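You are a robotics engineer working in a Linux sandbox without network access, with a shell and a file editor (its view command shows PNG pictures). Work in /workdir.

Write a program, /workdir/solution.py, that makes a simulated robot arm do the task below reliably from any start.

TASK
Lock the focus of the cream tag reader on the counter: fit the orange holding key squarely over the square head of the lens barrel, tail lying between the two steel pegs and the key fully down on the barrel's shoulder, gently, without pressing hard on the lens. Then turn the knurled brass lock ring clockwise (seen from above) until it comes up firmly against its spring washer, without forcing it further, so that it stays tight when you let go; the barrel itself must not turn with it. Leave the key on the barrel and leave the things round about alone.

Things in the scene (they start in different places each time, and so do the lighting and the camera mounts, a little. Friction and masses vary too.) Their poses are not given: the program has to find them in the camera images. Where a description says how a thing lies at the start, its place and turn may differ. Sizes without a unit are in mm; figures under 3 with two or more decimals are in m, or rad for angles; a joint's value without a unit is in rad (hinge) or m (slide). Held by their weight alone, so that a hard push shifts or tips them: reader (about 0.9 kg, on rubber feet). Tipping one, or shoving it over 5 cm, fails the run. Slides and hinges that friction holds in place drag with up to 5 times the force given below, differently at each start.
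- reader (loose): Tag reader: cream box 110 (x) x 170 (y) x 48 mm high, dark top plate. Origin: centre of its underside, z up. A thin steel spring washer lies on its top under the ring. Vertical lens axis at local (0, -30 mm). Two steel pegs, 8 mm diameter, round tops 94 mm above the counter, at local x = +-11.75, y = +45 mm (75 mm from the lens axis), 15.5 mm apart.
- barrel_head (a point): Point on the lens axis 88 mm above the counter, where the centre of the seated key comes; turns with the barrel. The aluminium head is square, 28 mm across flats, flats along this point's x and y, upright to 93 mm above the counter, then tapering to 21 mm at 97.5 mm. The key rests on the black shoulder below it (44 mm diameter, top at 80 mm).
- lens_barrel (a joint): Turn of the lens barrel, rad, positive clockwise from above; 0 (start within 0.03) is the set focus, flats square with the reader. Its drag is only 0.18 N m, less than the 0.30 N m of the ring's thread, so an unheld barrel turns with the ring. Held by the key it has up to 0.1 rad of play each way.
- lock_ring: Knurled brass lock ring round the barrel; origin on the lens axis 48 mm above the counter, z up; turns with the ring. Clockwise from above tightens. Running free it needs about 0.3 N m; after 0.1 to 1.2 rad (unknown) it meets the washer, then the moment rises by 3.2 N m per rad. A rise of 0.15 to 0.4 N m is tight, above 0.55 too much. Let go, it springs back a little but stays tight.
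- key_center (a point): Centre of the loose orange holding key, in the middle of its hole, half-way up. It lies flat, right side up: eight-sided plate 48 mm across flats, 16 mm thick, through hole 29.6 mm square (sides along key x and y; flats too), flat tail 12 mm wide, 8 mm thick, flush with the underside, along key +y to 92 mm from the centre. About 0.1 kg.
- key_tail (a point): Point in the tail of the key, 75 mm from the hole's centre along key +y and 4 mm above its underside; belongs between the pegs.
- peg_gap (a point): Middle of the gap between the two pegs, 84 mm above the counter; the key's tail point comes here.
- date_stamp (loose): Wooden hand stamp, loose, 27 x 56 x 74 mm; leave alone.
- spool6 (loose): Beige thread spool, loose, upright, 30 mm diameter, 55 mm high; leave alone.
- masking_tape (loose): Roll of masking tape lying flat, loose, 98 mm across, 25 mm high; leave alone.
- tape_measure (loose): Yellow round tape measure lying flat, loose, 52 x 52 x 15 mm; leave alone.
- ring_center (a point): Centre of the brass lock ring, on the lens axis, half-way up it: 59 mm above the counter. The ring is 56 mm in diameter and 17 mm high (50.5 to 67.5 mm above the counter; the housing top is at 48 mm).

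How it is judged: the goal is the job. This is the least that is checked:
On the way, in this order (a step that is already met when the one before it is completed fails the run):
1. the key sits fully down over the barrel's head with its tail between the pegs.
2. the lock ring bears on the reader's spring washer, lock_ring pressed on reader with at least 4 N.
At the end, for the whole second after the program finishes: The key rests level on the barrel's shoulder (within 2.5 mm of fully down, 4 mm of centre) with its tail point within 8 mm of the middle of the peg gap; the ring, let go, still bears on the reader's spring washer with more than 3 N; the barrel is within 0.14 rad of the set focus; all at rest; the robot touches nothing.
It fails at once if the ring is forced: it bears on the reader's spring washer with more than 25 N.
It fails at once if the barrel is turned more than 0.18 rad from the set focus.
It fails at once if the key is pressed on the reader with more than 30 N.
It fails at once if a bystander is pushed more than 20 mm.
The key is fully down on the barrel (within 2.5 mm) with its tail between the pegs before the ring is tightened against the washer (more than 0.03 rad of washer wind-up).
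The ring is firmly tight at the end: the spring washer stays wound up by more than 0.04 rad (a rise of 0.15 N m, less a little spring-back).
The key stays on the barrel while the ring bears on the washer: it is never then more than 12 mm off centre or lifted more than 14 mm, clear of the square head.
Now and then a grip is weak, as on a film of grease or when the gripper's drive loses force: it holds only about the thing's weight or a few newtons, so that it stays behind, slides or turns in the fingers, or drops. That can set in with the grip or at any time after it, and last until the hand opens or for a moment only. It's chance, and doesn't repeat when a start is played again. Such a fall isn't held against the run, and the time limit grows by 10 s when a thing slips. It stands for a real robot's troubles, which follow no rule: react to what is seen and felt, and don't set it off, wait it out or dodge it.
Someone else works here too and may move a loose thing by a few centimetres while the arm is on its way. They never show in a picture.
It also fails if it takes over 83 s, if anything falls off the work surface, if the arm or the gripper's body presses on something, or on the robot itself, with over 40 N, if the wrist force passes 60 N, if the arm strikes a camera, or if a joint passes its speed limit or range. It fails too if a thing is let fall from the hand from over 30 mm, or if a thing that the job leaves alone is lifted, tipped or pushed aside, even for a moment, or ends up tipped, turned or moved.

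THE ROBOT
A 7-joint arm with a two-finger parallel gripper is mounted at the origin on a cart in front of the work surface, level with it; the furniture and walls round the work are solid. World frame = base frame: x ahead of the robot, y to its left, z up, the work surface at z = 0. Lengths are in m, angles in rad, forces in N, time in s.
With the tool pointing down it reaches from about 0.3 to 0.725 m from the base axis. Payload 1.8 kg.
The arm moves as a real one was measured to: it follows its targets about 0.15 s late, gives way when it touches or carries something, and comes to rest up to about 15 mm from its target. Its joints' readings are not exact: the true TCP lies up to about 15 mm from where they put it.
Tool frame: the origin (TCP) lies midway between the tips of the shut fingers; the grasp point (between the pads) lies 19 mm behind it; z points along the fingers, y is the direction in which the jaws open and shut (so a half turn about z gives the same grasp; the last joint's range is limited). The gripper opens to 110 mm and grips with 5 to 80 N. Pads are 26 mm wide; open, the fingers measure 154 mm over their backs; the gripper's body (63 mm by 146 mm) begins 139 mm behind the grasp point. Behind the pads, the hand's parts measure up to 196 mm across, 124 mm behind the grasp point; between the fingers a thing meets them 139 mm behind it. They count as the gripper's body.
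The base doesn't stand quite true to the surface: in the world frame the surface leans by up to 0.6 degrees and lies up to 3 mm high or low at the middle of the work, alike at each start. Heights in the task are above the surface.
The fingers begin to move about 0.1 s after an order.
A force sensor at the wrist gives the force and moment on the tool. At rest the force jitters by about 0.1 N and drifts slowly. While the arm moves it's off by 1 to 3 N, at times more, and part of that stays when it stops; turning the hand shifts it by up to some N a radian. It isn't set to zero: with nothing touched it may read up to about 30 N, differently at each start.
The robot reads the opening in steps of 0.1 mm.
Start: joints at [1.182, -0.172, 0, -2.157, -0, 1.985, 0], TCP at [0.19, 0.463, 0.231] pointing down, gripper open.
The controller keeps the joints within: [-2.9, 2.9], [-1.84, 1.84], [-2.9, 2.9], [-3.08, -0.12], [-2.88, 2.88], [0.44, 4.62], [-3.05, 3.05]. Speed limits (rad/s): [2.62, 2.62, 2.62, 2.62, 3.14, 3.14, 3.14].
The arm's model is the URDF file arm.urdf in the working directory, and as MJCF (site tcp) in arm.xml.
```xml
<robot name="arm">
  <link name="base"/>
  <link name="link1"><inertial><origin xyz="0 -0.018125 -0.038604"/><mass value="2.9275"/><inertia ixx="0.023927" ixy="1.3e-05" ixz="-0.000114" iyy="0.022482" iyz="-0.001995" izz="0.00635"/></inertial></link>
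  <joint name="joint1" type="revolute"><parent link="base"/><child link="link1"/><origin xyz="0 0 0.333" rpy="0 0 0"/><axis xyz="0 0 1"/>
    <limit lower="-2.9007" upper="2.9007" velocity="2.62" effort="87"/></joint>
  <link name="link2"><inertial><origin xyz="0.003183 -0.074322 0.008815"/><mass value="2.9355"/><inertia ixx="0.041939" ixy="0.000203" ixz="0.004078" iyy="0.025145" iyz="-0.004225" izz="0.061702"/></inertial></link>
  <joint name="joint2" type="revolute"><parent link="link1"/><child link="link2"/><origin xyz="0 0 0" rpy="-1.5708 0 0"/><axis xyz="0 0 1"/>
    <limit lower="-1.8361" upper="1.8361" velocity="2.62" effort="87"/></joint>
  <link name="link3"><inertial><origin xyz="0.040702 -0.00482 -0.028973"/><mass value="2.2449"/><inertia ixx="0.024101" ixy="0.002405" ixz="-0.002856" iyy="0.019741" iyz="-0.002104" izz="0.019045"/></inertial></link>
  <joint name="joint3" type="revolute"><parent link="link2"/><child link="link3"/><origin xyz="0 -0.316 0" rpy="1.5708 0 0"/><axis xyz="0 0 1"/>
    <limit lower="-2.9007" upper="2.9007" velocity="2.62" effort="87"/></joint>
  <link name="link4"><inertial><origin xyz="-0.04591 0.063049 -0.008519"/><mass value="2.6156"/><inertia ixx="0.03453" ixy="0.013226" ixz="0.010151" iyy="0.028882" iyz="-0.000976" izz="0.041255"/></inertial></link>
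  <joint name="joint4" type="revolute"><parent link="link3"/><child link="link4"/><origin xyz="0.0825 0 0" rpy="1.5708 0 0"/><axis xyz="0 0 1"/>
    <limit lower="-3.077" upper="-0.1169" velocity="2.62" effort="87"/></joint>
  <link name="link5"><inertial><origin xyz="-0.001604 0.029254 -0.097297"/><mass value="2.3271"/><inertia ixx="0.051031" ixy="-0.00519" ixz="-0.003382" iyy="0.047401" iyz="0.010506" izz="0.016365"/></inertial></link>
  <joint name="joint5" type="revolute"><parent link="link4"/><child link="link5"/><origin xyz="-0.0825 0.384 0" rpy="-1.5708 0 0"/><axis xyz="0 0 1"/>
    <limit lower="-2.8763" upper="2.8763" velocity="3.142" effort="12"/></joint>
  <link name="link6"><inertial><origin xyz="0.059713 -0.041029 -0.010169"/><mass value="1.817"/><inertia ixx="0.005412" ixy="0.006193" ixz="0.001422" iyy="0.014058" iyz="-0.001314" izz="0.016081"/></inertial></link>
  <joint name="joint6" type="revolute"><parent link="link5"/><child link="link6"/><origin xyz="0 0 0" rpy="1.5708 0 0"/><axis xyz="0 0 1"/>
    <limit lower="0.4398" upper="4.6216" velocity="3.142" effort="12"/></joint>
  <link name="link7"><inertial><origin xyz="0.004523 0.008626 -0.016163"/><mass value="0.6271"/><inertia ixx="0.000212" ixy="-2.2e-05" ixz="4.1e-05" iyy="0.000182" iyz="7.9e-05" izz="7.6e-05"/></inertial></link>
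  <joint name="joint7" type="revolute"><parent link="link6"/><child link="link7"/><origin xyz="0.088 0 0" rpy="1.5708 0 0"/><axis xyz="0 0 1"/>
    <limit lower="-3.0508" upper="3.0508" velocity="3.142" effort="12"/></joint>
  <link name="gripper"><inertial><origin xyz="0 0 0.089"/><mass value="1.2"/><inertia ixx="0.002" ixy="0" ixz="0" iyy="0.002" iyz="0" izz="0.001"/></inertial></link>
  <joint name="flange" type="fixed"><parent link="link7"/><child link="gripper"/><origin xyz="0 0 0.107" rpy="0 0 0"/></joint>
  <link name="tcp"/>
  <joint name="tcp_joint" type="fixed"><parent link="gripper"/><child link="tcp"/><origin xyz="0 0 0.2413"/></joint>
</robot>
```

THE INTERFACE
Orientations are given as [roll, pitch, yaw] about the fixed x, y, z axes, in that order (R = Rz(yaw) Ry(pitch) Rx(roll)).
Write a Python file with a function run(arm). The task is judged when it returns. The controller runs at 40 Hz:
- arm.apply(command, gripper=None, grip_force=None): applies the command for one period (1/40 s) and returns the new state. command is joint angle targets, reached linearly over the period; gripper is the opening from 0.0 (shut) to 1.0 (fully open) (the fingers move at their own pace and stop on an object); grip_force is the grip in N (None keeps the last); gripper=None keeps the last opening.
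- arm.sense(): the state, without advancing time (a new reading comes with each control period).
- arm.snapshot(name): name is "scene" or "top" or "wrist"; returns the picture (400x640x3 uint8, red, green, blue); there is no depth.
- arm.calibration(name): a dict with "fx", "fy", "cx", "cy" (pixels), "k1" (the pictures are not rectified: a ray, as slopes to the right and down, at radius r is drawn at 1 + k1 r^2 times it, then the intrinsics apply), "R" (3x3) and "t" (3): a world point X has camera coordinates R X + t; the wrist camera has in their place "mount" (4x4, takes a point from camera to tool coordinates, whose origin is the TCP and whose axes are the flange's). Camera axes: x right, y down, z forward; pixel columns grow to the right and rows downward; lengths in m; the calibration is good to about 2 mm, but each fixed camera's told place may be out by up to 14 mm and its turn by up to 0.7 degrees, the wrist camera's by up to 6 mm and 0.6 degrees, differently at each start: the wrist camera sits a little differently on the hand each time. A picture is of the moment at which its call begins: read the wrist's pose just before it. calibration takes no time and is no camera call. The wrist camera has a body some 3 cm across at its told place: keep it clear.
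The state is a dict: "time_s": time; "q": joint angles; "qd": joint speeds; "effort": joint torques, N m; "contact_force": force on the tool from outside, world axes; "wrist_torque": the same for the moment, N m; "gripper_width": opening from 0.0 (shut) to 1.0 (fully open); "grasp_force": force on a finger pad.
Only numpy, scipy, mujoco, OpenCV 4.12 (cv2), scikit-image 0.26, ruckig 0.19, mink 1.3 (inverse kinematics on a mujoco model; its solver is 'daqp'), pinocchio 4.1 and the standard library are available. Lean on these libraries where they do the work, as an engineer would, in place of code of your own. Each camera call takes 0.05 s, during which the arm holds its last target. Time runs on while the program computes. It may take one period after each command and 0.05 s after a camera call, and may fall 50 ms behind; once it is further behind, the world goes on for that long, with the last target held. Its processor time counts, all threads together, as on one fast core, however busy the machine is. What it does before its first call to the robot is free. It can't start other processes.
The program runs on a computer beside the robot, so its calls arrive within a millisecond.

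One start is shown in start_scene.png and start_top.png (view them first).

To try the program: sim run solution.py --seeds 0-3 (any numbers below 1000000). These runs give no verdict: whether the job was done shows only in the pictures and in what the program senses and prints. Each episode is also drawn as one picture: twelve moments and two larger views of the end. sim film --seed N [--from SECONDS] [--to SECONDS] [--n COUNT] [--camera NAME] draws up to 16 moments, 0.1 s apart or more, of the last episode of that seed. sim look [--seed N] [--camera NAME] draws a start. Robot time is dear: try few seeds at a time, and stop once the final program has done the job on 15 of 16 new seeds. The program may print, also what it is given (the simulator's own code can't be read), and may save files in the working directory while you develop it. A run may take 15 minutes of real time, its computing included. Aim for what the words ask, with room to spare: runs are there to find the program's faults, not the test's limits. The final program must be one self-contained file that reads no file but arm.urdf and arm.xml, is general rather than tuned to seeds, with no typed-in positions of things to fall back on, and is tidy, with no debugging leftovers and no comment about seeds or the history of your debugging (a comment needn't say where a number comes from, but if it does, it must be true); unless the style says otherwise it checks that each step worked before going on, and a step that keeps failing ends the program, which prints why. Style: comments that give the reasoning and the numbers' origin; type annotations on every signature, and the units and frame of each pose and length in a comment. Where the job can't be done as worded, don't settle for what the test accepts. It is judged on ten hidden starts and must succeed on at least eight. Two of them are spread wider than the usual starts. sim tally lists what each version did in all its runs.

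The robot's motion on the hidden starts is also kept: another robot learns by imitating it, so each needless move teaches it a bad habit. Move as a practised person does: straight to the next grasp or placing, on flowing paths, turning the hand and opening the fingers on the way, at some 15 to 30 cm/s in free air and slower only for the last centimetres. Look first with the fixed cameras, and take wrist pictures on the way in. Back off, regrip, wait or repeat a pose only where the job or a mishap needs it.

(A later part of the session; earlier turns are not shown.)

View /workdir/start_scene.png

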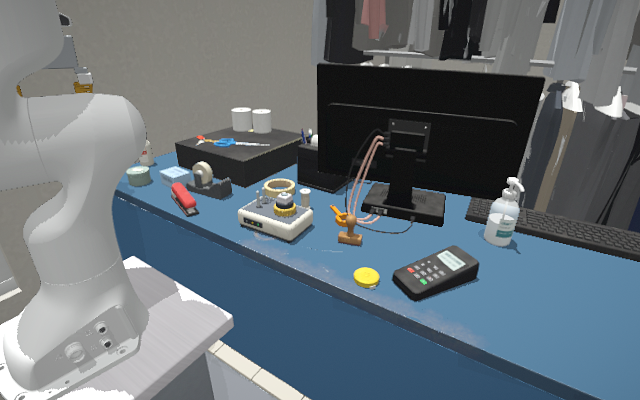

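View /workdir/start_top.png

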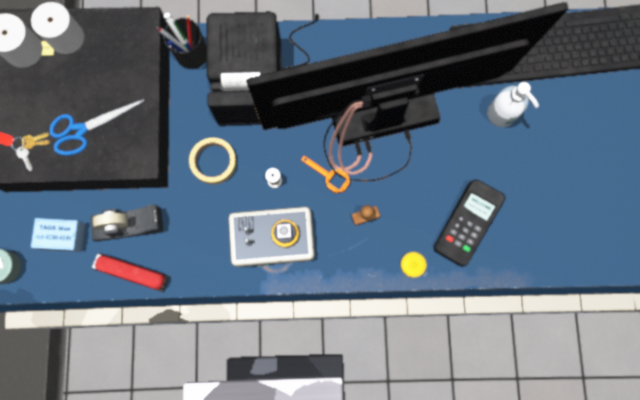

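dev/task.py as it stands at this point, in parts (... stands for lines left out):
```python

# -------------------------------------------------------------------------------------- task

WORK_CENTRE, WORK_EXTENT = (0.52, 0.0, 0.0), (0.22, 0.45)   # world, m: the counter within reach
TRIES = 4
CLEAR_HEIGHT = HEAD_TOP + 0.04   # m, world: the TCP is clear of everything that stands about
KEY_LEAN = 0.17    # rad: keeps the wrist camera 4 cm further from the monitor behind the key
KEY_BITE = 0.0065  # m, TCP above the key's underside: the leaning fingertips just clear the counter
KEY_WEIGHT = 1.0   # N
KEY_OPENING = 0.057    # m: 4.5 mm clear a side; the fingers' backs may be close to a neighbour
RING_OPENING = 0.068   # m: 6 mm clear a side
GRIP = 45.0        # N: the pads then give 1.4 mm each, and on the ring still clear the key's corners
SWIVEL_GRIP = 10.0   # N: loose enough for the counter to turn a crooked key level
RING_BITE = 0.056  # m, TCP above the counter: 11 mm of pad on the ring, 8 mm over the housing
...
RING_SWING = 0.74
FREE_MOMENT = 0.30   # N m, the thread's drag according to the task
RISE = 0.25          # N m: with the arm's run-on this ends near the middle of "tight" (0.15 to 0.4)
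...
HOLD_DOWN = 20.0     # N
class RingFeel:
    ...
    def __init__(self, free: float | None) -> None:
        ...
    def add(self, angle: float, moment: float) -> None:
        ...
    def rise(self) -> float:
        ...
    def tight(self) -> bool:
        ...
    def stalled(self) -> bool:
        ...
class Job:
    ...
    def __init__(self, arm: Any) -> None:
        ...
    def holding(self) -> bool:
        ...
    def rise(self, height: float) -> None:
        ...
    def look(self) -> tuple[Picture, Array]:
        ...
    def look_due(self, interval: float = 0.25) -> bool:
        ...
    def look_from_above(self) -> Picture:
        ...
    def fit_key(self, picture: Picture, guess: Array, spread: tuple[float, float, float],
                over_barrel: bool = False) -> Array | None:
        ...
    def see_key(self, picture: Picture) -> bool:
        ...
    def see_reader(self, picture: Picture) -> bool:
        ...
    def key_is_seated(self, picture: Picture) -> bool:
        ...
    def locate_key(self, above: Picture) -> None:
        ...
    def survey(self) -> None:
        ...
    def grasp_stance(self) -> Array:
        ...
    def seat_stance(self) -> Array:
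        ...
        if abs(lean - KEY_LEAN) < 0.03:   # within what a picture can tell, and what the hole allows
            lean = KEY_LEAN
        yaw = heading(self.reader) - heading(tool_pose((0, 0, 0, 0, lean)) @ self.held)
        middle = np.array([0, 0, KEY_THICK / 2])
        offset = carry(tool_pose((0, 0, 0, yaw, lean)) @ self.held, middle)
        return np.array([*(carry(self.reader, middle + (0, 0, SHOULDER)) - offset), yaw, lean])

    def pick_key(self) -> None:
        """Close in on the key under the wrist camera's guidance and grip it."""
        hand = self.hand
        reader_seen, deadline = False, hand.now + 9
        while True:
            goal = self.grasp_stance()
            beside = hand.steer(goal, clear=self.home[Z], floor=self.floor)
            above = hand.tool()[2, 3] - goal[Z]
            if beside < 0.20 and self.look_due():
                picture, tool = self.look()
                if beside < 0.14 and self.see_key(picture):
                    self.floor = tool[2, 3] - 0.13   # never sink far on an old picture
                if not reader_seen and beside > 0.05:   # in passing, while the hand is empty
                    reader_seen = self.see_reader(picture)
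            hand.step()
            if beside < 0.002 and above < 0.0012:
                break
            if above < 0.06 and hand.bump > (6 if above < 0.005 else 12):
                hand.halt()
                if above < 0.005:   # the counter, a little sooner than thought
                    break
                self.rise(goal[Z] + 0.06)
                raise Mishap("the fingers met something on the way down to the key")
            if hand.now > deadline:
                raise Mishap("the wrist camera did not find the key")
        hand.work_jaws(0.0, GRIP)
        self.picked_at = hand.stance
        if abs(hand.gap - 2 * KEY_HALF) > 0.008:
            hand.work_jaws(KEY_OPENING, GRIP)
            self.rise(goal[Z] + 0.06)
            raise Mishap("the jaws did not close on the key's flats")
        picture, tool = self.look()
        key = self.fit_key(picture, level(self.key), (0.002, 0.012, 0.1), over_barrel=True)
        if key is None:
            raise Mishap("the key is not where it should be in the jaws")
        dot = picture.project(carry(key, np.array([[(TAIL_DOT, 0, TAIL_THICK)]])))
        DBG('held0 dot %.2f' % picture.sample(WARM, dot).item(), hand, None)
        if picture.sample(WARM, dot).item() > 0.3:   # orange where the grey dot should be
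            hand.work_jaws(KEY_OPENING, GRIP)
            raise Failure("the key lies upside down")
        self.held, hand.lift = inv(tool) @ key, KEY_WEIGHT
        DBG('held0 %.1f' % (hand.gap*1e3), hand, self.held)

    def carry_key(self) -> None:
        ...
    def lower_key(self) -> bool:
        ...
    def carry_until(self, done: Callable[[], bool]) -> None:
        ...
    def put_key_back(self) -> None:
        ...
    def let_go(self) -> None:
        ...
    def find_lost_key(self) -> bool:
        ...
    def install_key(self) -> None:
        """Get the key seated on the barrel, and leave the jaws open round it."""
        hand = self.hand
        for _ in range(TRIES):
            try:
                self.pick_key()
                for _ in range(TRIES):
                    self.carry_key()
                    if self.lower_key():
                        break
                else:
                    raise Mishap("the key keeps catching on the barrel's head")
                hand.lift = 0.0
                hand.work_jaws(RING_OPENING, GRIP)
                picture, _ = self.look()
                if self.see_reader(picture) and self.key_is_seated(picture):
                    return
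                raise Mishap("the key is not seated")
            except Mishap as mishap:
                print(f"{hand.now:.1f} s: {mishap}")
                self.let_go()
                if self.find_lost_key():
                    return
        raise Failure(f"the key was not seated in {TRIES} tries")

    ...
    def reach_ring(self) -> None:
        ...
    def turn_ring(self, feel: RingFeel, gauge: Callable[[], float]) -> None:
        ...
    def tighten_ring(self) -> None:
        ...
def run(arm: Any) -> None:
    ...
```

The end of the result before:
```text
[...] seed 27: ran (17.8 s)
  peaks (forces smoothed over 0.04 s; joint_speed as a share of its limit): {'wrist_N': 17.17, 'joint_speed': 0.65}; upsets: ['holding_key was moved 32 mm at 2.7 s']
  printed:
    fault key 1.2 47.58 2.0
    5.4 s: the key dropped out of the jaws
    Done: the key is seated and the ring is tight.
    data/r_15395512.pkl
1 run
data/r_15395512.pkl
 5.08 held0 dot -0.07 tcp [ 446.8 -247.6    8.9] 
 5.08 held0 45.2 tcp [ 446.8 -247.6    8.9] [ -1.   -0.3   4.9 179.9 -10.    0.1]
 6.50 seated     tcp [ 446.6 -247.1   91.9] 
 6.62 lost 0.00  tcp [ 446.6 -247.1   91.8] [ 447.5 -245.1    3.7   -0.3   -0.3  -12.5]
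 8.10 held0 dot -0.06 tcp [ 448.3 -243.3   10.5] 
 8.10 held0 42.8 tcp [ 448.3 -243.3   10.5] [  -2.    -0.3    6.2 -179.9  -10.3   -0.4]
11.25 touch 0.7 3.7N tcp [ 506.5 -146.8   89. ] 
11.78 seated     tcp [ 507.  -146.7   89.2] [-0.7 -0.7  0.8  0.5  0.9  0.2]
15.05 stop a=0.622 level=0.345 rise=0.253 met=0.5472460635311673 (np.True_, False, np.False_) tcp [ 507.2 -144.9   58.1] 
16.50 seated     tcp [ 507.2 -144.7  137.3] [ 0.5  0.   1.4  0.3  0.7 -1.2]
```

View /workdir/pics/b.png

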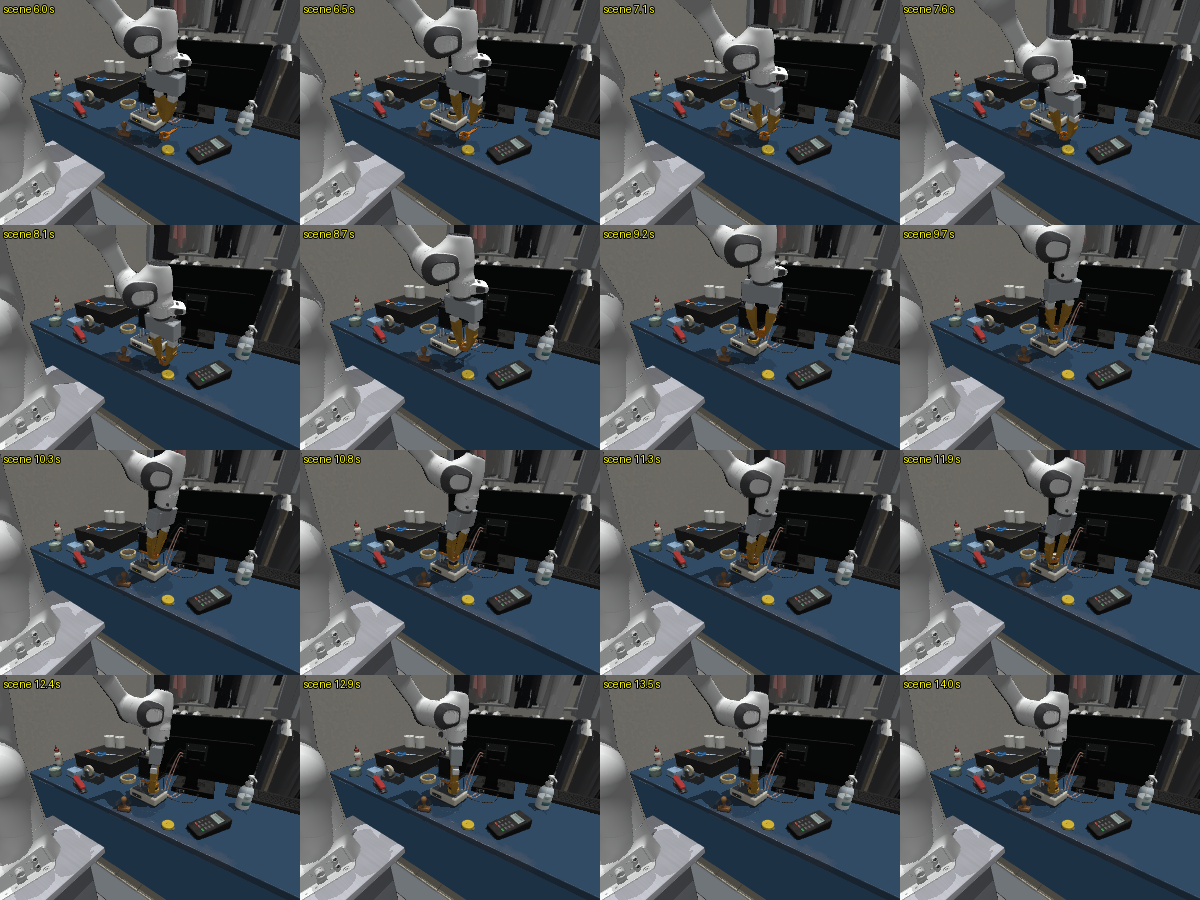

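```bash
cd /workdir; python - <<'E'
s=open('dev/task.py').read()
s=s.replace("def pick_key(self) -> None:\n        \"\"\"Close in on the key under the wrist camera's guidance and grip it.\"\"\"","def pick_key(self, may_have_fallen: bool) -> None:\n        \"\"\"Close in on the key under the wrist camera's guidance and grip it.\"\"\"")
s=s.replace("if picture.sample(WARM, dot).item() > 0.3:   # orange where the grey dot should be","if may_have_fallen and picture.sample(WARM, dot).item() > 0.27:   # orange, not grey")
s=s.replace('''        for _ in range(TRIES):
            try:
                self.pick_key()''','''        for attempt in range(TRIES):
            try:
                self.pick_key(may_have_fallen=attempt > 0)''')
s=s.replace("KEY_BITE = 0.0065 ","KEY_BITE = 0.006  ")
open('dev/task.py','w').write(s)
E
cat dev/vis.py dev/mot.py dev/task.py | grep -v 'DBG(' > solution.py; cat -n solution.py | sed -n '1,60p;255,900p'; awk 'length>100' solution.py | wc -l
```

```text
     1	"""Fit the holding key on the tag reader's lens barrel, then tighten the lock ring.
     2	
     3	Units are m, rad, N, N m and s throughout. A pose is a 4x4 matrix that takes points from the
     4	thing's own frame to the frame named beside it. "World" is the base frame as the joint readings
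     5	give it. That is up to 15 mm from the truth, but hand and things are measured in it through the
     6	same wrist camera, so the error cancels as the hand comes near.
     7	
     8	The key's and the reader's frames here have x along the tail (from the lens towards the pegs) and
     9	z up. The key's origin is the middle of its hole's underside; the reader's is on the lens axis at
    10	counter height.
    11	"""
    12	from __future__ import annotations
    13	
    14	import time
    15	from collections import deque
    16	from dataclasses import dataclass
    17	from typing import Any, Callable
    18	
    19	import cv2
    20	import mink
    21	import mujoco
    22	import numpy as np
    23	from numpy.linalg import inv, norm
    24	from numpy.typing import ArrayLike
    25	from ruckig import (ControlInterface, InputParameter, OutputParameter, Result, Ruckig,
    26	                    Synchronization)
    27	from scipy import fft
    28	from scipy.spatial.transform import Rotation
    29	
    30	Array = np.ndarray
    31	
    32	# Sizes from the task (m).
    33	KEY_HALF, HOLE_HALF, KEY_THICK = 0.024, 0.0148, 0.016
    34	TAIL_HALF, TAIL_END, TAIL_THICK = 0.006, 0.092, 0.008
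    35	BODY_HALF, BODY_AHEAD, BODY_TOP = (0.085, 0.055), 0.030, 0.048   # box centre ahead of the lens
    36	RING_RADIUS, RING_TOP = 0.028, 0.0675
    37	SHOULDER, HEAD_TOP = 0.080, 0.0975
    38	FULL_OPENING = 0.110
    39	# Sizes measured in wrist pictures (m).
    40	PLATE_HALF = (0.075, 0.045)        # the reader's dark top plate
    41	LENS_RIM = (0.0076, 0.0090)        # inner and outer radius of the black rim round the glass
    42	TAIL_DOT = 0.084                   # along the key's tail, the grey dot on its upper side
    43	FINGER_HALF = 0.0126               # half the width of a fingertip
    44	FINGER_TIP, FINGER_TAPER = 0.0043, 0.49   # a finger's thickness at the tip, and its growth per m
    45	
    46	
    47	class Failure(Exception):
    48	    """The job cannot go on; the text says why."""
    49	
    50	
    51	class Mishap(Exception):
    52	    """A step went wrong in a way that another try may mend; the text says how."""
    53	
    54	
    55	# ---------------------------------------------------------------------------------- geometry
    56	
    57	def pose(position: ArrayLike, rotvec: ArrayLike = (0.0, 0.0, 0.0)) -> Array:
    58	    """The pose with this origin (m) and rotation vector (rad)."""
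    59	    matrix = np.eye(4)
    60	    matrix[:3, :3] = cv2.Rodrigues(np.array(rotvec, float))[0]
   255	    radius: float                                             # m, encloses all regions
   256	    least: float                                              # contrast that counts as found
   257	
   258	
   259	def key_regions(x: Array, y: Array) -> list[tuple[Array, Array]]:
   260	    """The warm hub and the warm tail, each against its surroundings (key frame, m)."""
   261	    radius, square = np.hypot(x, y), np.maximum(abs(x), abs(y))
   262	    beside = (x > 0.034) & (x < TAIL_END)
   263	    hub = (radius < KEY_HALF) & (square > HOLE_HALF)
   264	    round_hub = (square < 0.011) | ((radius > 0.029) & (radius < 0.035) & (x < 0.02))
   265	    return [(hub, round_hub),
   266	            (beside & (abs(y) < TAIL_HALF), beside & (abs(y) > 0.009) & (abs(y) < 0.016))]
   267	
   268	
   269	def reader_regions(x: Array, y: Array) -> list[tuple[Array, Array]]:
   270	    """The cream border, and the warm ring that tells its ends apart (reader frame, m)."""
   271	    outside = np.maximum(abs(x - BODY_AHEAD) - BODY_HALF[0], abs(y) - BODY_HALF[1])
   272	    radius = np.hypot(x, y)
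   273	    return [(abs(outside + 0.0045) < 0.0045, abs(abs(outside + 0.0045) - 0.009) < 0.003),
   274	            (abs(radius - 0.025) < 0.003, (abs(radius - 0.036) < 0.004) | (radius < 0.014))]
   275	
   276	
   277	KEY = Pattern(((WARM, KEY_THICK / 2), (WARM, TAIL_THICK / 2)), key_regions, 0.096, 0.25)
   278	READER = Pattern(((LIGHT, BODY_TOP), (WARM, RING_TOP - 0.004)), reader_regions, 0.141, 0.10)
   279	# For wrist pictures, where the held key would pass for the ring and the heading is roughly known.
   280	READER_BORDER = Pattern(READER.layers[:1], reader_regions, READER.radius, 0.08)
   281	
   282	
   283	def search(picture: Picture, pattern: Pattern, around: Array, extent: tuple[float, float],
   284	           swing: float, meanwhile: Callable[[], None]) -> Array | None:
   285	    """Best level world pose within +-`extent` (world x, y; m) and +-`swing` (rad) of `around`.
   286	
   287	    `meanwhile` is called between headings, so that the arm can keep moving.
   288	    """
   289	    # m, rad: near enough for fit_outline to take over; a wide search is only for setting off.
   290	    cell, turn_step = (0.003, 0.08) if max(extent) < 0.3 else (0.004, 0.1)
   291	
   292	    def grid(half_x: float, half_y: float) -> list[Array]:
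   293	        return np.meshgrid(*(cell * np.arange(-round(h / cell), round(h / cell) + 1)
   294	                             for h in (half_x, half_y)), indexing="ij")
   295	
   296	    x, y = grid(extent[0] + pattern.radius, extent[1] + pattern.radius)
   297	    shape, spectra = [fft.next_fast_len(n, real=True) for n in x.shape], []
   298	    for channel, height in pattern.layers:
   299	        points = around[:3, 3] + np.dstack([x, y, np.full_like(x, height)])
   300	        plan = picture.sample(channel, picture.project(points))
   301	        if np.isnan(plan).all():
   302	            return None
   303	        spectra.append(fft.rfft2(np.nan_to_num(plan, nan=np.nanmedian(plan)), shape))
   304	    u, v = grid(pattern.radius, pattern.radius)
   305	    rows, columns = np.subtract(x.shape, u.shape) + 1
   306	    best_score, best = pattern.least, None
   307	    for yaw in heading(around) + np.arange(-swing, swing + 1e-6, turn_step):
   308	        meanwhile()
   309	        cos, sin = np.cos(yaw), np.sin(yaw)
   310	        regions = pattern.regions(cos * u + sin * v, cos * v - sin * u)
   311	        score = np.inf
   312	        for spectrum, (high, low) in zip(spectra, regions):   # the weakest layer decides
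   313	            kernel = fft.rfft2((high / high.sum() - low / low.sum()).astype(np.float32), shape)
   314	            score = np.minimum(score, fft.irfft2(spectrum * kernel.conj(), shape)[:rows, :columns])
   315	        if score.max() > best_score:
   316	            best_score = score.max()
   317	            shift = np.unravel_index(score.argmax(), score.shape) - (np.array(score.shape) - 1) / 2
   318	            best = pose(around[:3, 3] + (*(cell * shift), 0), (0, 0, yaw))
   319	    return best
   320	
   321	
   322	def calibrate_mount(rgb: Array, lens: dict[str, Any], opening: float) -> Array | None:
   323	    """The wrist camera's pose in the tool frame, corrected by where it sees the fingers.
   324	
   325	    The told mount puts the fingertips up to 8 mm out, as much as the jaws clear the key by.
   326	    """
   327	    picture, outline = Picture(rgb, lens, lens["mount"]), finger_outline(opening)
   328	    steps = np.arange(-0.009, 0.0091, 0.003)
   329	    guesses = [pose((x, y, 0)) for x in steps for y in steps]
   330	    guess = max(guesses, key=lambda frame: find_edges(picture, WARM, frame, outline, 3)[2].sum())
   331	    tool = fit_outline(picture, WARM, outline, guess, (0.005, 0.005, 0.005))
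   332	    return None if tool is None else inv(tool) @ lens["mount"]
   333	
   334	
   335	# ------------------------------------------------------------------------------------ motion
   336	
   337	PERIOD = 1 / 40
   338	# The arm behaves as a spring and damper in each joint plus one at the flange (3 forces, 3 moments),
   339	# with dry friction. These figures were fitted to its joint torques during free moves.
   340	JOINT_STIFFNESS = np.array([40.0, 30, 50, 25, 35, 25, 10])          # N m/rad
   341	JOINT_DAMPING = np.array([5.6, 6.6, 5, 6, 3.5, 2.1, 1.2])           # N m s/rad
   342	HAND_STIFFNESS = np.array([750.0, 750, 750, 15, 15, 15])            # N/m, N m/rad
   343	HAND_DAMPING = np.array([34.0, 34, 34, 2, 2, 2])                    # N s/m, N m s/rad
   344	FRICTION = np.array([1.0, 0.8, 0.75, 0.25, 0.9, 0.78, 0.37])        # N m, without load
   345	LOAD_FRICTION, SAG = 0.027, 0.03   # shares of a joint's gravity load: as friction, left unsupported
   346	JOINT_RANGE = np.array([[-2.9, -1.84, -2.9, -3.08, -2.88, 0.44, -3.05],
   347	                        [2.9, 1.84, 2.9, -0.12, 2.88, 4.62, 3.05]])
   348	TRAVEL_SPEED, TURN_SPEED, LEAN_SPEED = 0.27, 1.8, 0.3               # m/s, rad/s, rad/s
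   349	LAG = 3   # periods by which the arm, driven as below, follows its plan
   350	
   351	# A stance is the TCP's world x, y, z (m), the heading of the tool's x axis, and its lean (rad):
   352	# a tilt about the jaw axis that takes the hand's body, and the camera, back along tool -x.
   353	X, Y, Z, YAW, LEAN = range(5)
   354	
   355	
   356	def tool_pose(stance: ArrayLike) -> Array:
   357	    """The tool's world pose in a stance."""
   358	    turn = Rotation.from_euler("xyz", (np.pi, -stance[LEAN], stance[YAW]))
   359	    return pose(stance[:3], turn.as_rotvec())
   360	
   361	
   362	class Hand:
   363	    """Drives the tool along smooth paths whose goal may change at any period."""
   364	
   365	    def __init__(self, arm: Any) -> None:
   366	        self.arm = arm
   367	        self.model = mujoco.MjModel.from_xml_path("arm.xml")
   368	        self.data = mujoco.MjData(self.model)
   369	        self.state = arm.sense()
   370	        start = self.state["q"]
   371	        self.ik = mink.Configuration(self.model, start)
   372	        self.reach = mink.FrameTask("tcp", "site", position_cost=1.0, orientation_cost=0.3)
   373	        # Keeping joint 3 where it starts settles the elbow; a pure turn then moves joint 7 alone.
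   374	        self.elbow = mink.PostureTask(self.model, cost=np.array([0, 0, 0.01, 0, 0, 0, 0]))
   375	        self.elbow.set_target(start)
   376	        self.limits = [mink.ConfigurationLimit(self.model, min_distance_from_limits=0.08)]
   377	        self.planner, self.order, self.output = Ruckig(5, PERIOD), InputParameter(5), OutputParameter(5)
   378	        tool = self.tool()
   379	        self.order.current_position = [*tool[:3, 3], heading(tool), 0.0]
   380	        self.order.max_acceleration = [0.7, 0.7, 0.8, 4.5, 2.0]
   381	        self.order.max_jerk = [7.0, 7.0, 8.0, 45.0, 20.0]
   382	        self.order.synchronization = Synchronization.No
   383	        self.arrived = True
   384	        self.arch: tuple[Array, float, float] | None = None   # the arguments of steer()
   385	        self.aim(self.stance)
   386	        self.plan = deque([start] * (LAG + 2), maxlen=LAG + 2)   # planned joints, newest last
   387	        self.trim = np.zeros(7)        # integral term, N m
   388	        self.yielding = False          # True: no feedback, so that a held thing can guide the hand
   389	        self.lift = 0.0                # N, upward force that the hand is to exert
   390	        self.opening, self.grip = FULL_OPENING, 40.0
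   391	        self.force = self.usual_force = self.state["contact_force"][2]   # N, fast and slow means
   392	        self.idle_moments: list[Array] = []   # attitude and moment reading, while nothing is turned
   393	        self.stepped_at, self.computed_until = self.now, time.process_time()
   394	
   395	    @property
   396	    def now(self) -> float:
   397	        """The time of the latest reading."""
   398	        return self.state["time_s"]
   399	
   400	    @property
   401	    def stance(self) -> Array:
   402	        """Where the plan has got to."""
   403	        return np.array(self.order.current_position)
   404	
   405	    @property
   406	    def gap(self) -> float:
   407	        """The measured opening of the jaws (m)."""
   408	        return self.state["gripper_width"] * FULL_OPENING
   409	
   410	    @property
   411	    def bump(self) -> float:
   412	        """Recent upward force on the tool (N), free of the sensor's offset and slow drift."""
   413	        return self.force - self.usual_force
   414	
   415	    def tool(self) -> Array:
   416	        """The tool's measured world pose."""
   417	        self.data.qpos[:] = self.state["q"]
   418	        mujoco.mj_kinematics(self.model, self.data)
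   419	        matrix = np.eye(4)
   420	        matrix[:3, :3], matrix[:3, 3] = self.data.site_xmat[0].reshape(3, 3), self.data.site_xpos[0]
   421	        return matrix
   422	
   423	    def aim(self, goal: ArrayLike, climb: float = 0.22) -> None:
   424	        """Head straight for a stance, at most `climb` m/s vertically."""
   425	        self.order.target_position = list(goal)
   426	        self.order.max_velocity = [TRAVEL_SPEED, TRAVEL_SPEED, climb, TURN_SPEED, LEAN_SPEED]
   427	        self.run_axes({})
   428	        self.arrived, self.arch = False, None
   429	
   430	    def run_axes(self, speeds: dict[int, float]) -> None:
   431	        """Move these entries of the stance at set speeds (m/s or rad/s), the rest to the goal."""
   432	        self.order.target_velocity = [speeds.get(axis, 0.0) for axis in range(5)]
   433	        self.order.per_dof_control_interface = [
   434	            ControlInterface.Velocity if axis in speeds else ControlInterface.Position
   435	            for axis in range(5)]
   436	
   437	    def steer(self, goal: Array, clear: float, floor: float = -np.inf) -> float:
   438	        """Head for a stance by way of an arch, and return how far beside it the plan is (m).
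   439	
   440	        The TCP rises towards world height `clear` before it travels, and sinks down a steep
   441	        funnel over the goal, but not below world height `floor`.
   442	        """
   443	        self.arrived, self.arch = False, (goal, clear, floor)
   444	        return self.beside(goal)
   445	
   446	    def beside(self, goal: Array) -> float:
   447	        """How far the fingers are from being over their places in a stance (m)."""
   448	        rest = goal - self.stance
   449	        return float(norm(rest[:2]) + 0.05 * abs(rest[YAW]))
   450	
   451	    def follow_arch(self, goal: Array, clear: float, floor: float) -> None:
   452	        """Set this period's speeds along the arch, so that a refined goal only bends the path."""
   453	        here, beside, target = self.stance, self.beside(goal), goal.copy()
   454	        glide = HEAD_TOP + 0.02 + 0.3 * beside   # from afar, a shallow slope above the barrel
   455	        target[Z] = max(floor, goal[Z], min(clear, glide, goal[Z] + 6 * (beside - 0.002)))
   456	        if beside > 0.010 and here[Z] < min(target[Z] - 0.045, HEAD_TOP):
< truncated lines 263-451 >
...  """Whether the washer is wound up far enough."""
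   646	        if self.known or self.met_at is not None:
   647	            return self.rise >= RISE
   648	        return self.rise >= RISE + 0.1 and self.angles[-1] > 0.13   # never force it, climb or not
   649	
   650	    @property
   651	    def stalled(self) -> bool:
   652	        """Whether the hand turns without the ring: too little moment, or a climb that gave out."""
   653	        angle = self.angles[-1]
   654	        return ((angle > 0.06 and self.rise < -0.7 * FREE_MOMENT)
   655	                or (self.met_at is not None and angle > self.met_at + 0.12))
   656	
   657	
   658	class Job:
   659	    """The whole task, with what is known of the key and the reader."""
   660	
   661	    def __init__(self, arm: Any) -> None:
   662	        self.arm, self.hand = arm, Hand(arm)
   663	        self.lens = arm.calibration("wrist")
   664	        self.mount = self.lens["mount"]           # camera pose, tool frame
   665	        self.key = self.reader = np.eye(4)        # world poses, set by survey()
   666	        self.held = np.eye(4)                     # the gripped key's pose, tool frame
   667	        self.home = self.picked_at = self.hand.stance   # at the start; where the key was gripped
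   668	        self.floor = self.home[Z]                 # world height to which the TCP may sink for it
   669	        self.looked_at = -np.inf
   670	
   671	    @property
   672	    def holding(self) -> bool:
   673	        """Whether the jaws are shut on something as wide as the key."""
   674	        return self.hand.opening == 0 and self.hand.gap > 0.036
   675	
   676	    def rise(self, height: float) -> None:
   677	        """Lift the TCP straight up to at least this world height (m)."""
   678	        goal = self.hand.stance
   679	        goal[Z] = max(goal[Z], height)
   680	        self.hand.aim(goal)
   681	        self.hand.finish()
   682	
   683	    # ---- looking
   684	
   685	    def look(self) -> tuple[Picture, Array]:
   686	        """A wrist picture taken on the move, and the tool's world pose at that moment."""
   687	        hand = self.hand
   688	        hand.step(lead=1.0)   # centres the camera call's two-period hold on the path
   689	        tool, gap, self.looked_at = hand.tool(), hand.gap, hand.now
   690	        picture = Picture(self.arm.snapshot("wrist"), self.lens, tool @ self.mount)
   691	        picture.hide_fingers(tool, gap)
   692	        hand.step()
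   693	        return picture, tool
   694	
   695	    def look_due(self, interval: float = 0.25) -> bool:
   696	        """Whether the last wrist picture is `interval` seconds old."""
   697	        return self.hand.now >= self.looked_at + interval
   698	
   699	    def look_from_above(self) -> Picture:
   700	        """A picture from the fixed top camera."""
   701	        told, view = self.arm.calibration("top"), np.eye(4)
   702	        view[:3, :3], view[:3, 3] = told["R"], told["t"]
   703	        return Picture(self.arm.snapshot("top"), told, inv(view))
   704	
   705	    def fit_key(self, picture: Picture, guess: Array, spread: tuple[float, float, float],
   706	                over_barrel: bool = False) -> Array | None:
   707	        """The key's world pose near `guess`, or None."""
   708	        outline = key_outline(carry(inv(guess), picture.camera[:3, 3]), over_barrel)
   709	        return fit_outline(picture, WARM, outline, guess, spread)
   710	
   711	    def see_key(self, picture: Picture) -> bool:
   712	        """Update the lying key's pose, searching round about in case it has been moved."""
   713	        spread = (0.01, 0.012, 0.1)
   714	        found = self.fit_key(picture, level(self.key), spread)
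   715	        if found is None:
   716	            guess = search(picture, KEY, self.key, (0.08, 0.08), 0.7, self.hand.keep_moving)
   717	            found = None if guess is None else self.fit_key(picture, guess, spread)
   718	        if found is not None:
   719	            self.key = found
   720	        return found is not None
   721	
   722	    def see_reader(self, picture: Picture) -> bool:
   723	        """Update the reader's pose, searching round about in case it has been moved."""
   724	        spread = (0.01, 0.02, 0.1)
   725	        found = fit_outline(picture, LIGHT, reader_outline(), level(self.reader), spread)
   726	        if found is None:
   727	            guess = search(picture, READER_BORDER, self.reader, (0.07, 0.07), 0.4,
   728	                           self.hand.keep_moving)
   729	            if guess is not None:
   730	                found = fit_outline(picture, LIGHT, reader_outline(), guess, spread)
   731	        if found is not None:
   732	            self.reader = found
   733	        return found is not None
   734	
   735	    def key_is_seated(self, picture: Picture) -> bool:
   736	        """Whether the key lies down on the shoulder with its tail between the pegs."""
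   737	        seat = self.reader @ pose((0, 0, SHOULDER))
   738	        key = self.fit_key(picture, seat, (0.005, 0.02, 0.05), over_barrel=True)
   739	        if key is None:
   740	            return False
   741	        # Caught on the head or a peg it would be 10 mm or more higher; the picture is good to 2.
   742	        hub, tail = carry(inv(seat) @ key, np.array([(0, 0, 0), (0.075, 0, 0)]))
   743	        return norm(hub[:2]) < 0.003 and abs(tail[1]) < 0.004 and max(hub[2], tail[2]) < 0.005
   744	
   745	    def locate_key(self, above: Picture) -> None:
   746	        """Find the key in a top picture. That is only good to 3 cm, so the hand must stay high."""
   747	        key = search(above, KEY, pose(WORK_CENTRE), WORK_EXTENT, np.pi, self.hand.keep_moving)
   748	        if key is None:
   749	            raise Failure("the key is not to be seen on the counter")
   750	        self.key, self.floor = key, CLEAR_HEIGHT
   751	
   752	    def survey(self) -> None:
   753	        """Find key and reader from above and set off; check the wrist camera on the fingers."""
   754	        hand = self.hand
   755	        above = self.look_from_above()
   756	        mount = calibrate_mount(self.arm.snapshot("wrist"), self.lens, hand.gap)
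   757	        if mount is None:
   758	            raise Failure("the wrist camera does not show the fingers where they should be")
   759	        self.mount = mount
   760	        self.locate_key(above)
   761	        hand.steer(self.grasp_stance(), clear=self.home[Z], floor=self.floor)
   762	        hand.opening = KEY_OPENING
   763	        reader = search(above, READER, pose(WORK_CENTRE), WORK_EXTENT, np.pi, hand.keep_moving)
   764	        if reader is None:
   765	            raise Failure("the reader is not to be seen on the counter")
   766	        self.reader = reader
   767	
   768	    # ---- the key
   769	
   770	    def grasp_stance(self) -> Array:
   771	        """Jaws across the key's side flats, camera over the tail, whatever the key's pitch."""
   772	        lean = np.clip(KEY_LEAN + np.arcsin(self.key[2, 0]), -0.3, 0.5)
   773	        return np.array([*self.key[:2, 3], self.key[2, 3] + KEY_BITE, heading(self.key), lean])
   774	
   775	    def seat_stance(self) -> Array:
   776	        """The stance that puts the held key level and fully down over the barrel's head."""
   777	        lean = np.arctan2(self.held[2, 0], self.held[0, 0])
   778	        if abs(lean - KEY_LEAN) < 0.03:   # within what a picture can tell, and what the hole allows
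   779	            lean = KEY_LEAN
   780	        yaw = heading(self.reader) - heading(tool_pose((0, 0, 0, 0, lean)) @ self.held)
   781	        middle = np.array([0, 0, KEY_THICK / 2])
   782	        offset = carry(tool_pose((0, 0, 0, yaw, lean)) @ self.held, middle)
   783	        return np.array([*(carry(self.reader, middle + (0, 0, SHOULDER)) - offset), yaw, lean])
   784	
   785	    def pick_key(self, may_have_fallen: bool) -> None:
   786	        """Close in on the key under the wrist camera's guidance and grip it."""
   787	        hand = self.hand
   788	        reader_seen, deadline = False, hand.now + 9
   789	        while True:
   790	            goal = self.grasp_stance()
   791	            beside = hand.steer(goal, clear=self.home[Z], floor=self.floor)
   792	            above = hand.tool()[2, 3] - goal[Z]
   793	            if beside < 0.20 and self.look_due():
   794	                picture, tool = self.look()
   795	                if beside < 0.14 and self.see_key(picture):
   796	                    self.floor = tool[2, 3] - 0.13   # never sink far on an old picture
   797	                if not reader_seen and beside > 0.05:   # in passing, while the hand is empty
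   798	                    reader_seen = self.see_reader(picture)
   799	            hand.step()
   800	            if beside < 0.002 and above < 0.0012:
   801	                break
   802	            if above < 0.06 and hand.bump > (6 if above < 0.005 else 12):
   803	                hand.halt()
   804	                if above < 0.005:   # the counter, a little sooner than thought
   805	                    break
   806	                self.rise(goal[Z] + 0.06)
   807	                raise Mishap("the fingers met something on the way down to the key")
   808	            if hand.now > deadline:
   809	                raise Mishap("the wrist camera did not find the key")
   810	        hand.work_jaws(0.0, GRIP)
   811	        self.picked_at = hand.stance
   812	        if abs(hand.gap - 2 * KEY_HALF) > 0.008:
   813	            hand.work_jaws(KEY_OPENING, GRIP)
   814	            self.rise(goal[Z] + 0.06)
   815	            raise Mishap("the jaws did not close on the key's flats")
   816	        picture, tool = self.look()
   817	        key = self.fit_key(picture, level(self.key), (0.002, 0.012, 0.1), over_barrel=True)
   818	        if key is None:
   819	            raise Mishap("the key is not where it should be in the jaws")
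   820	        dot = picture.project(carry(key, np.array([[(TAIL_DOT, 0, TAIL_THICK)]])))
   821	        if may_have_fallen and picture.sample(WARM, dot).item() > 0.27:   # orange, not grey
   822	            hand.work_jaws(KEY_OPENING, GRIP)
   823	            raise Failure("the key lies upside down")
   824	        self.held, hand.lift = inv(tool) @ key, KEY_WEIGHT
   825	
   826	    def carry_key(self) -> None:
   827	        """Bring the key in line just above the barrel's head, watching that it stays in the jaws."""
   828	        hand = self.hand
   829	        gripped, doubts, deadline = self.held, 0, hand.now + 8
   830	        while True:
   831	            goal = self.seat_stance()
   832	            # The key travels 25 mm over the head and waits, if it must, 7 mm over it.
   833	            hover = goal[Z] + HEAD_TOP - SHOULDER + 0.007
   834	            beside = hand.steer(goal, clear=hover + 0.018, floor=hover)
   835	            if self.look_due(0.2):
   836	                picture, tool = self.look()
   837	                key = self.fit_key(picture, tool @ gripped, (0.002, 0.02, 0.05), over_barrel=True)
   838	                shift, turn = (np.inf, np.inf) if key is None else apart(tool @ gripped, key)
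   839	                doubts = doubts + 1 if shift > 0.005 or turn > 0.1 else 0
   840	                if doubts == 1:
   841	                    self.looked_at = -np.inf   # look again at once
   842	                elif doubts > 1:
   843	                    raise Mishap("the key slipped in the jaws")
   844	                else:
   845	                    self.key, self.held = key, inv(tool) @ key
   846	                    if beside < 0.10 and self.see_reader(picture):
   847	                        offset = inv(self.reader) @ key
   848	                        # The head's taper takes up 4 mm, the pegs' round tops about 0.05 rad.
   849	                        if (norm(offset[:2, 3]) < 0.002 and abs(heading(offset)) < 0.02
   850	                                and offset[2, 3] < HEAD_TOP + 0.02):
   851	                            return
   852	            hand.step()
   853	            if not self.holding:
   854	                raise Mishap("the key dropped out of the jaws")
   855	            if hand.now > deadline:
   856	                raise Mishap("the key could not be lined up with the barrel")
   857	
   858	    def lower_key(self) -> bool:
   859	        """Lower the key until it touches; False if it caught before reaching the shoulder."""
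   860	        hand, seat = self.hand, self.seat_stance()
   861	        hand.aim(seat - (0, 0, 0.004, 0, 0), climb=0.03)   # 4 mm more covers the height's error
   862	        while not hand.arrived:
   863	            hand.step()
   864	            above = hand.tool()[2, 3] - seat[Z]
   865	            if hand.bump > (3.5 if above < 0.003 else 9.0):
   866	                hand.halt()
   867	                return above < 0.004
   868	        return True
   869	
   870	    def carry_until(self, done: Callable[[], bool]) -> None:
   871	        """Move on until `done` or until the key drops, keeping track of where it would fall."""
   872	        while self.holding and not done():
   873	            self.key = self.hand.tool() @ self.held
   874	            self.hand.step()
   875	
   876	    def put_key_back(self) -> None:
   877	        """Lay a key that has slipped in the jaws back where it came from, unless it drops first."""
   878	        hand, spot = self.hand, self.picked_at + (0, 0, 0.002, 0, 0)
   879	        if norm(hand.stance[:2] - spot[:2]) > 0.015 or hand.stance[Z] > spot[Z] + 0.07:
   880	            # It may hang by its hub, tail down: carry it high, and land the tail while drawing
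   881	            # back, so that it unfolds right side up. More lean keeps the camera off the monitor.
   882	            ahead = 0.03 * np.array([np.cos(spot[YAW]), np.sin(spot[YAW])])
   883	            over = np.array([*(spot[:2] + ahead), spot[Z] + TAIL_END + 0.004, spot[YAW], 0.3])
   884	            high = HEAD_TOP + TAIL_END + 0.01
   885	            if hand.beside(over) > 0.05:
   886	                hand.aim((*hand.stance[:2], high, *hand.stance[YAW:]))
   887	                self.carry_until(lambda: hand.stance[Z] > high - 0.04)
   888	                hand.steer(over, clear=high, floor=high)
   889	                self.carry_until(lambda: hand.beside(over) < 0.02)
   890	            hand.steer(over, clear=high)
   891	            self.carry_until(lambda: norm(hand.stance - over) < 0.004)
   892	            hand.grip = SWIVEL_GRIP
   893	            for share in np.linspace(0, 1, 30):
   894	                if self.holding:
   895	                    hand.aim(over + share * (spot + (0, 0, 0.07, 0, 0) - over))
   896	                    hand.step()
   897	        hand.grip = SWIVEL_GRIP
   898	        hand.aim(spot, climb=0.07)
   899	        self.carry_until(lambda: hand.arrived or hand.bump > 12)
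   900	        hand.brake()
4
```

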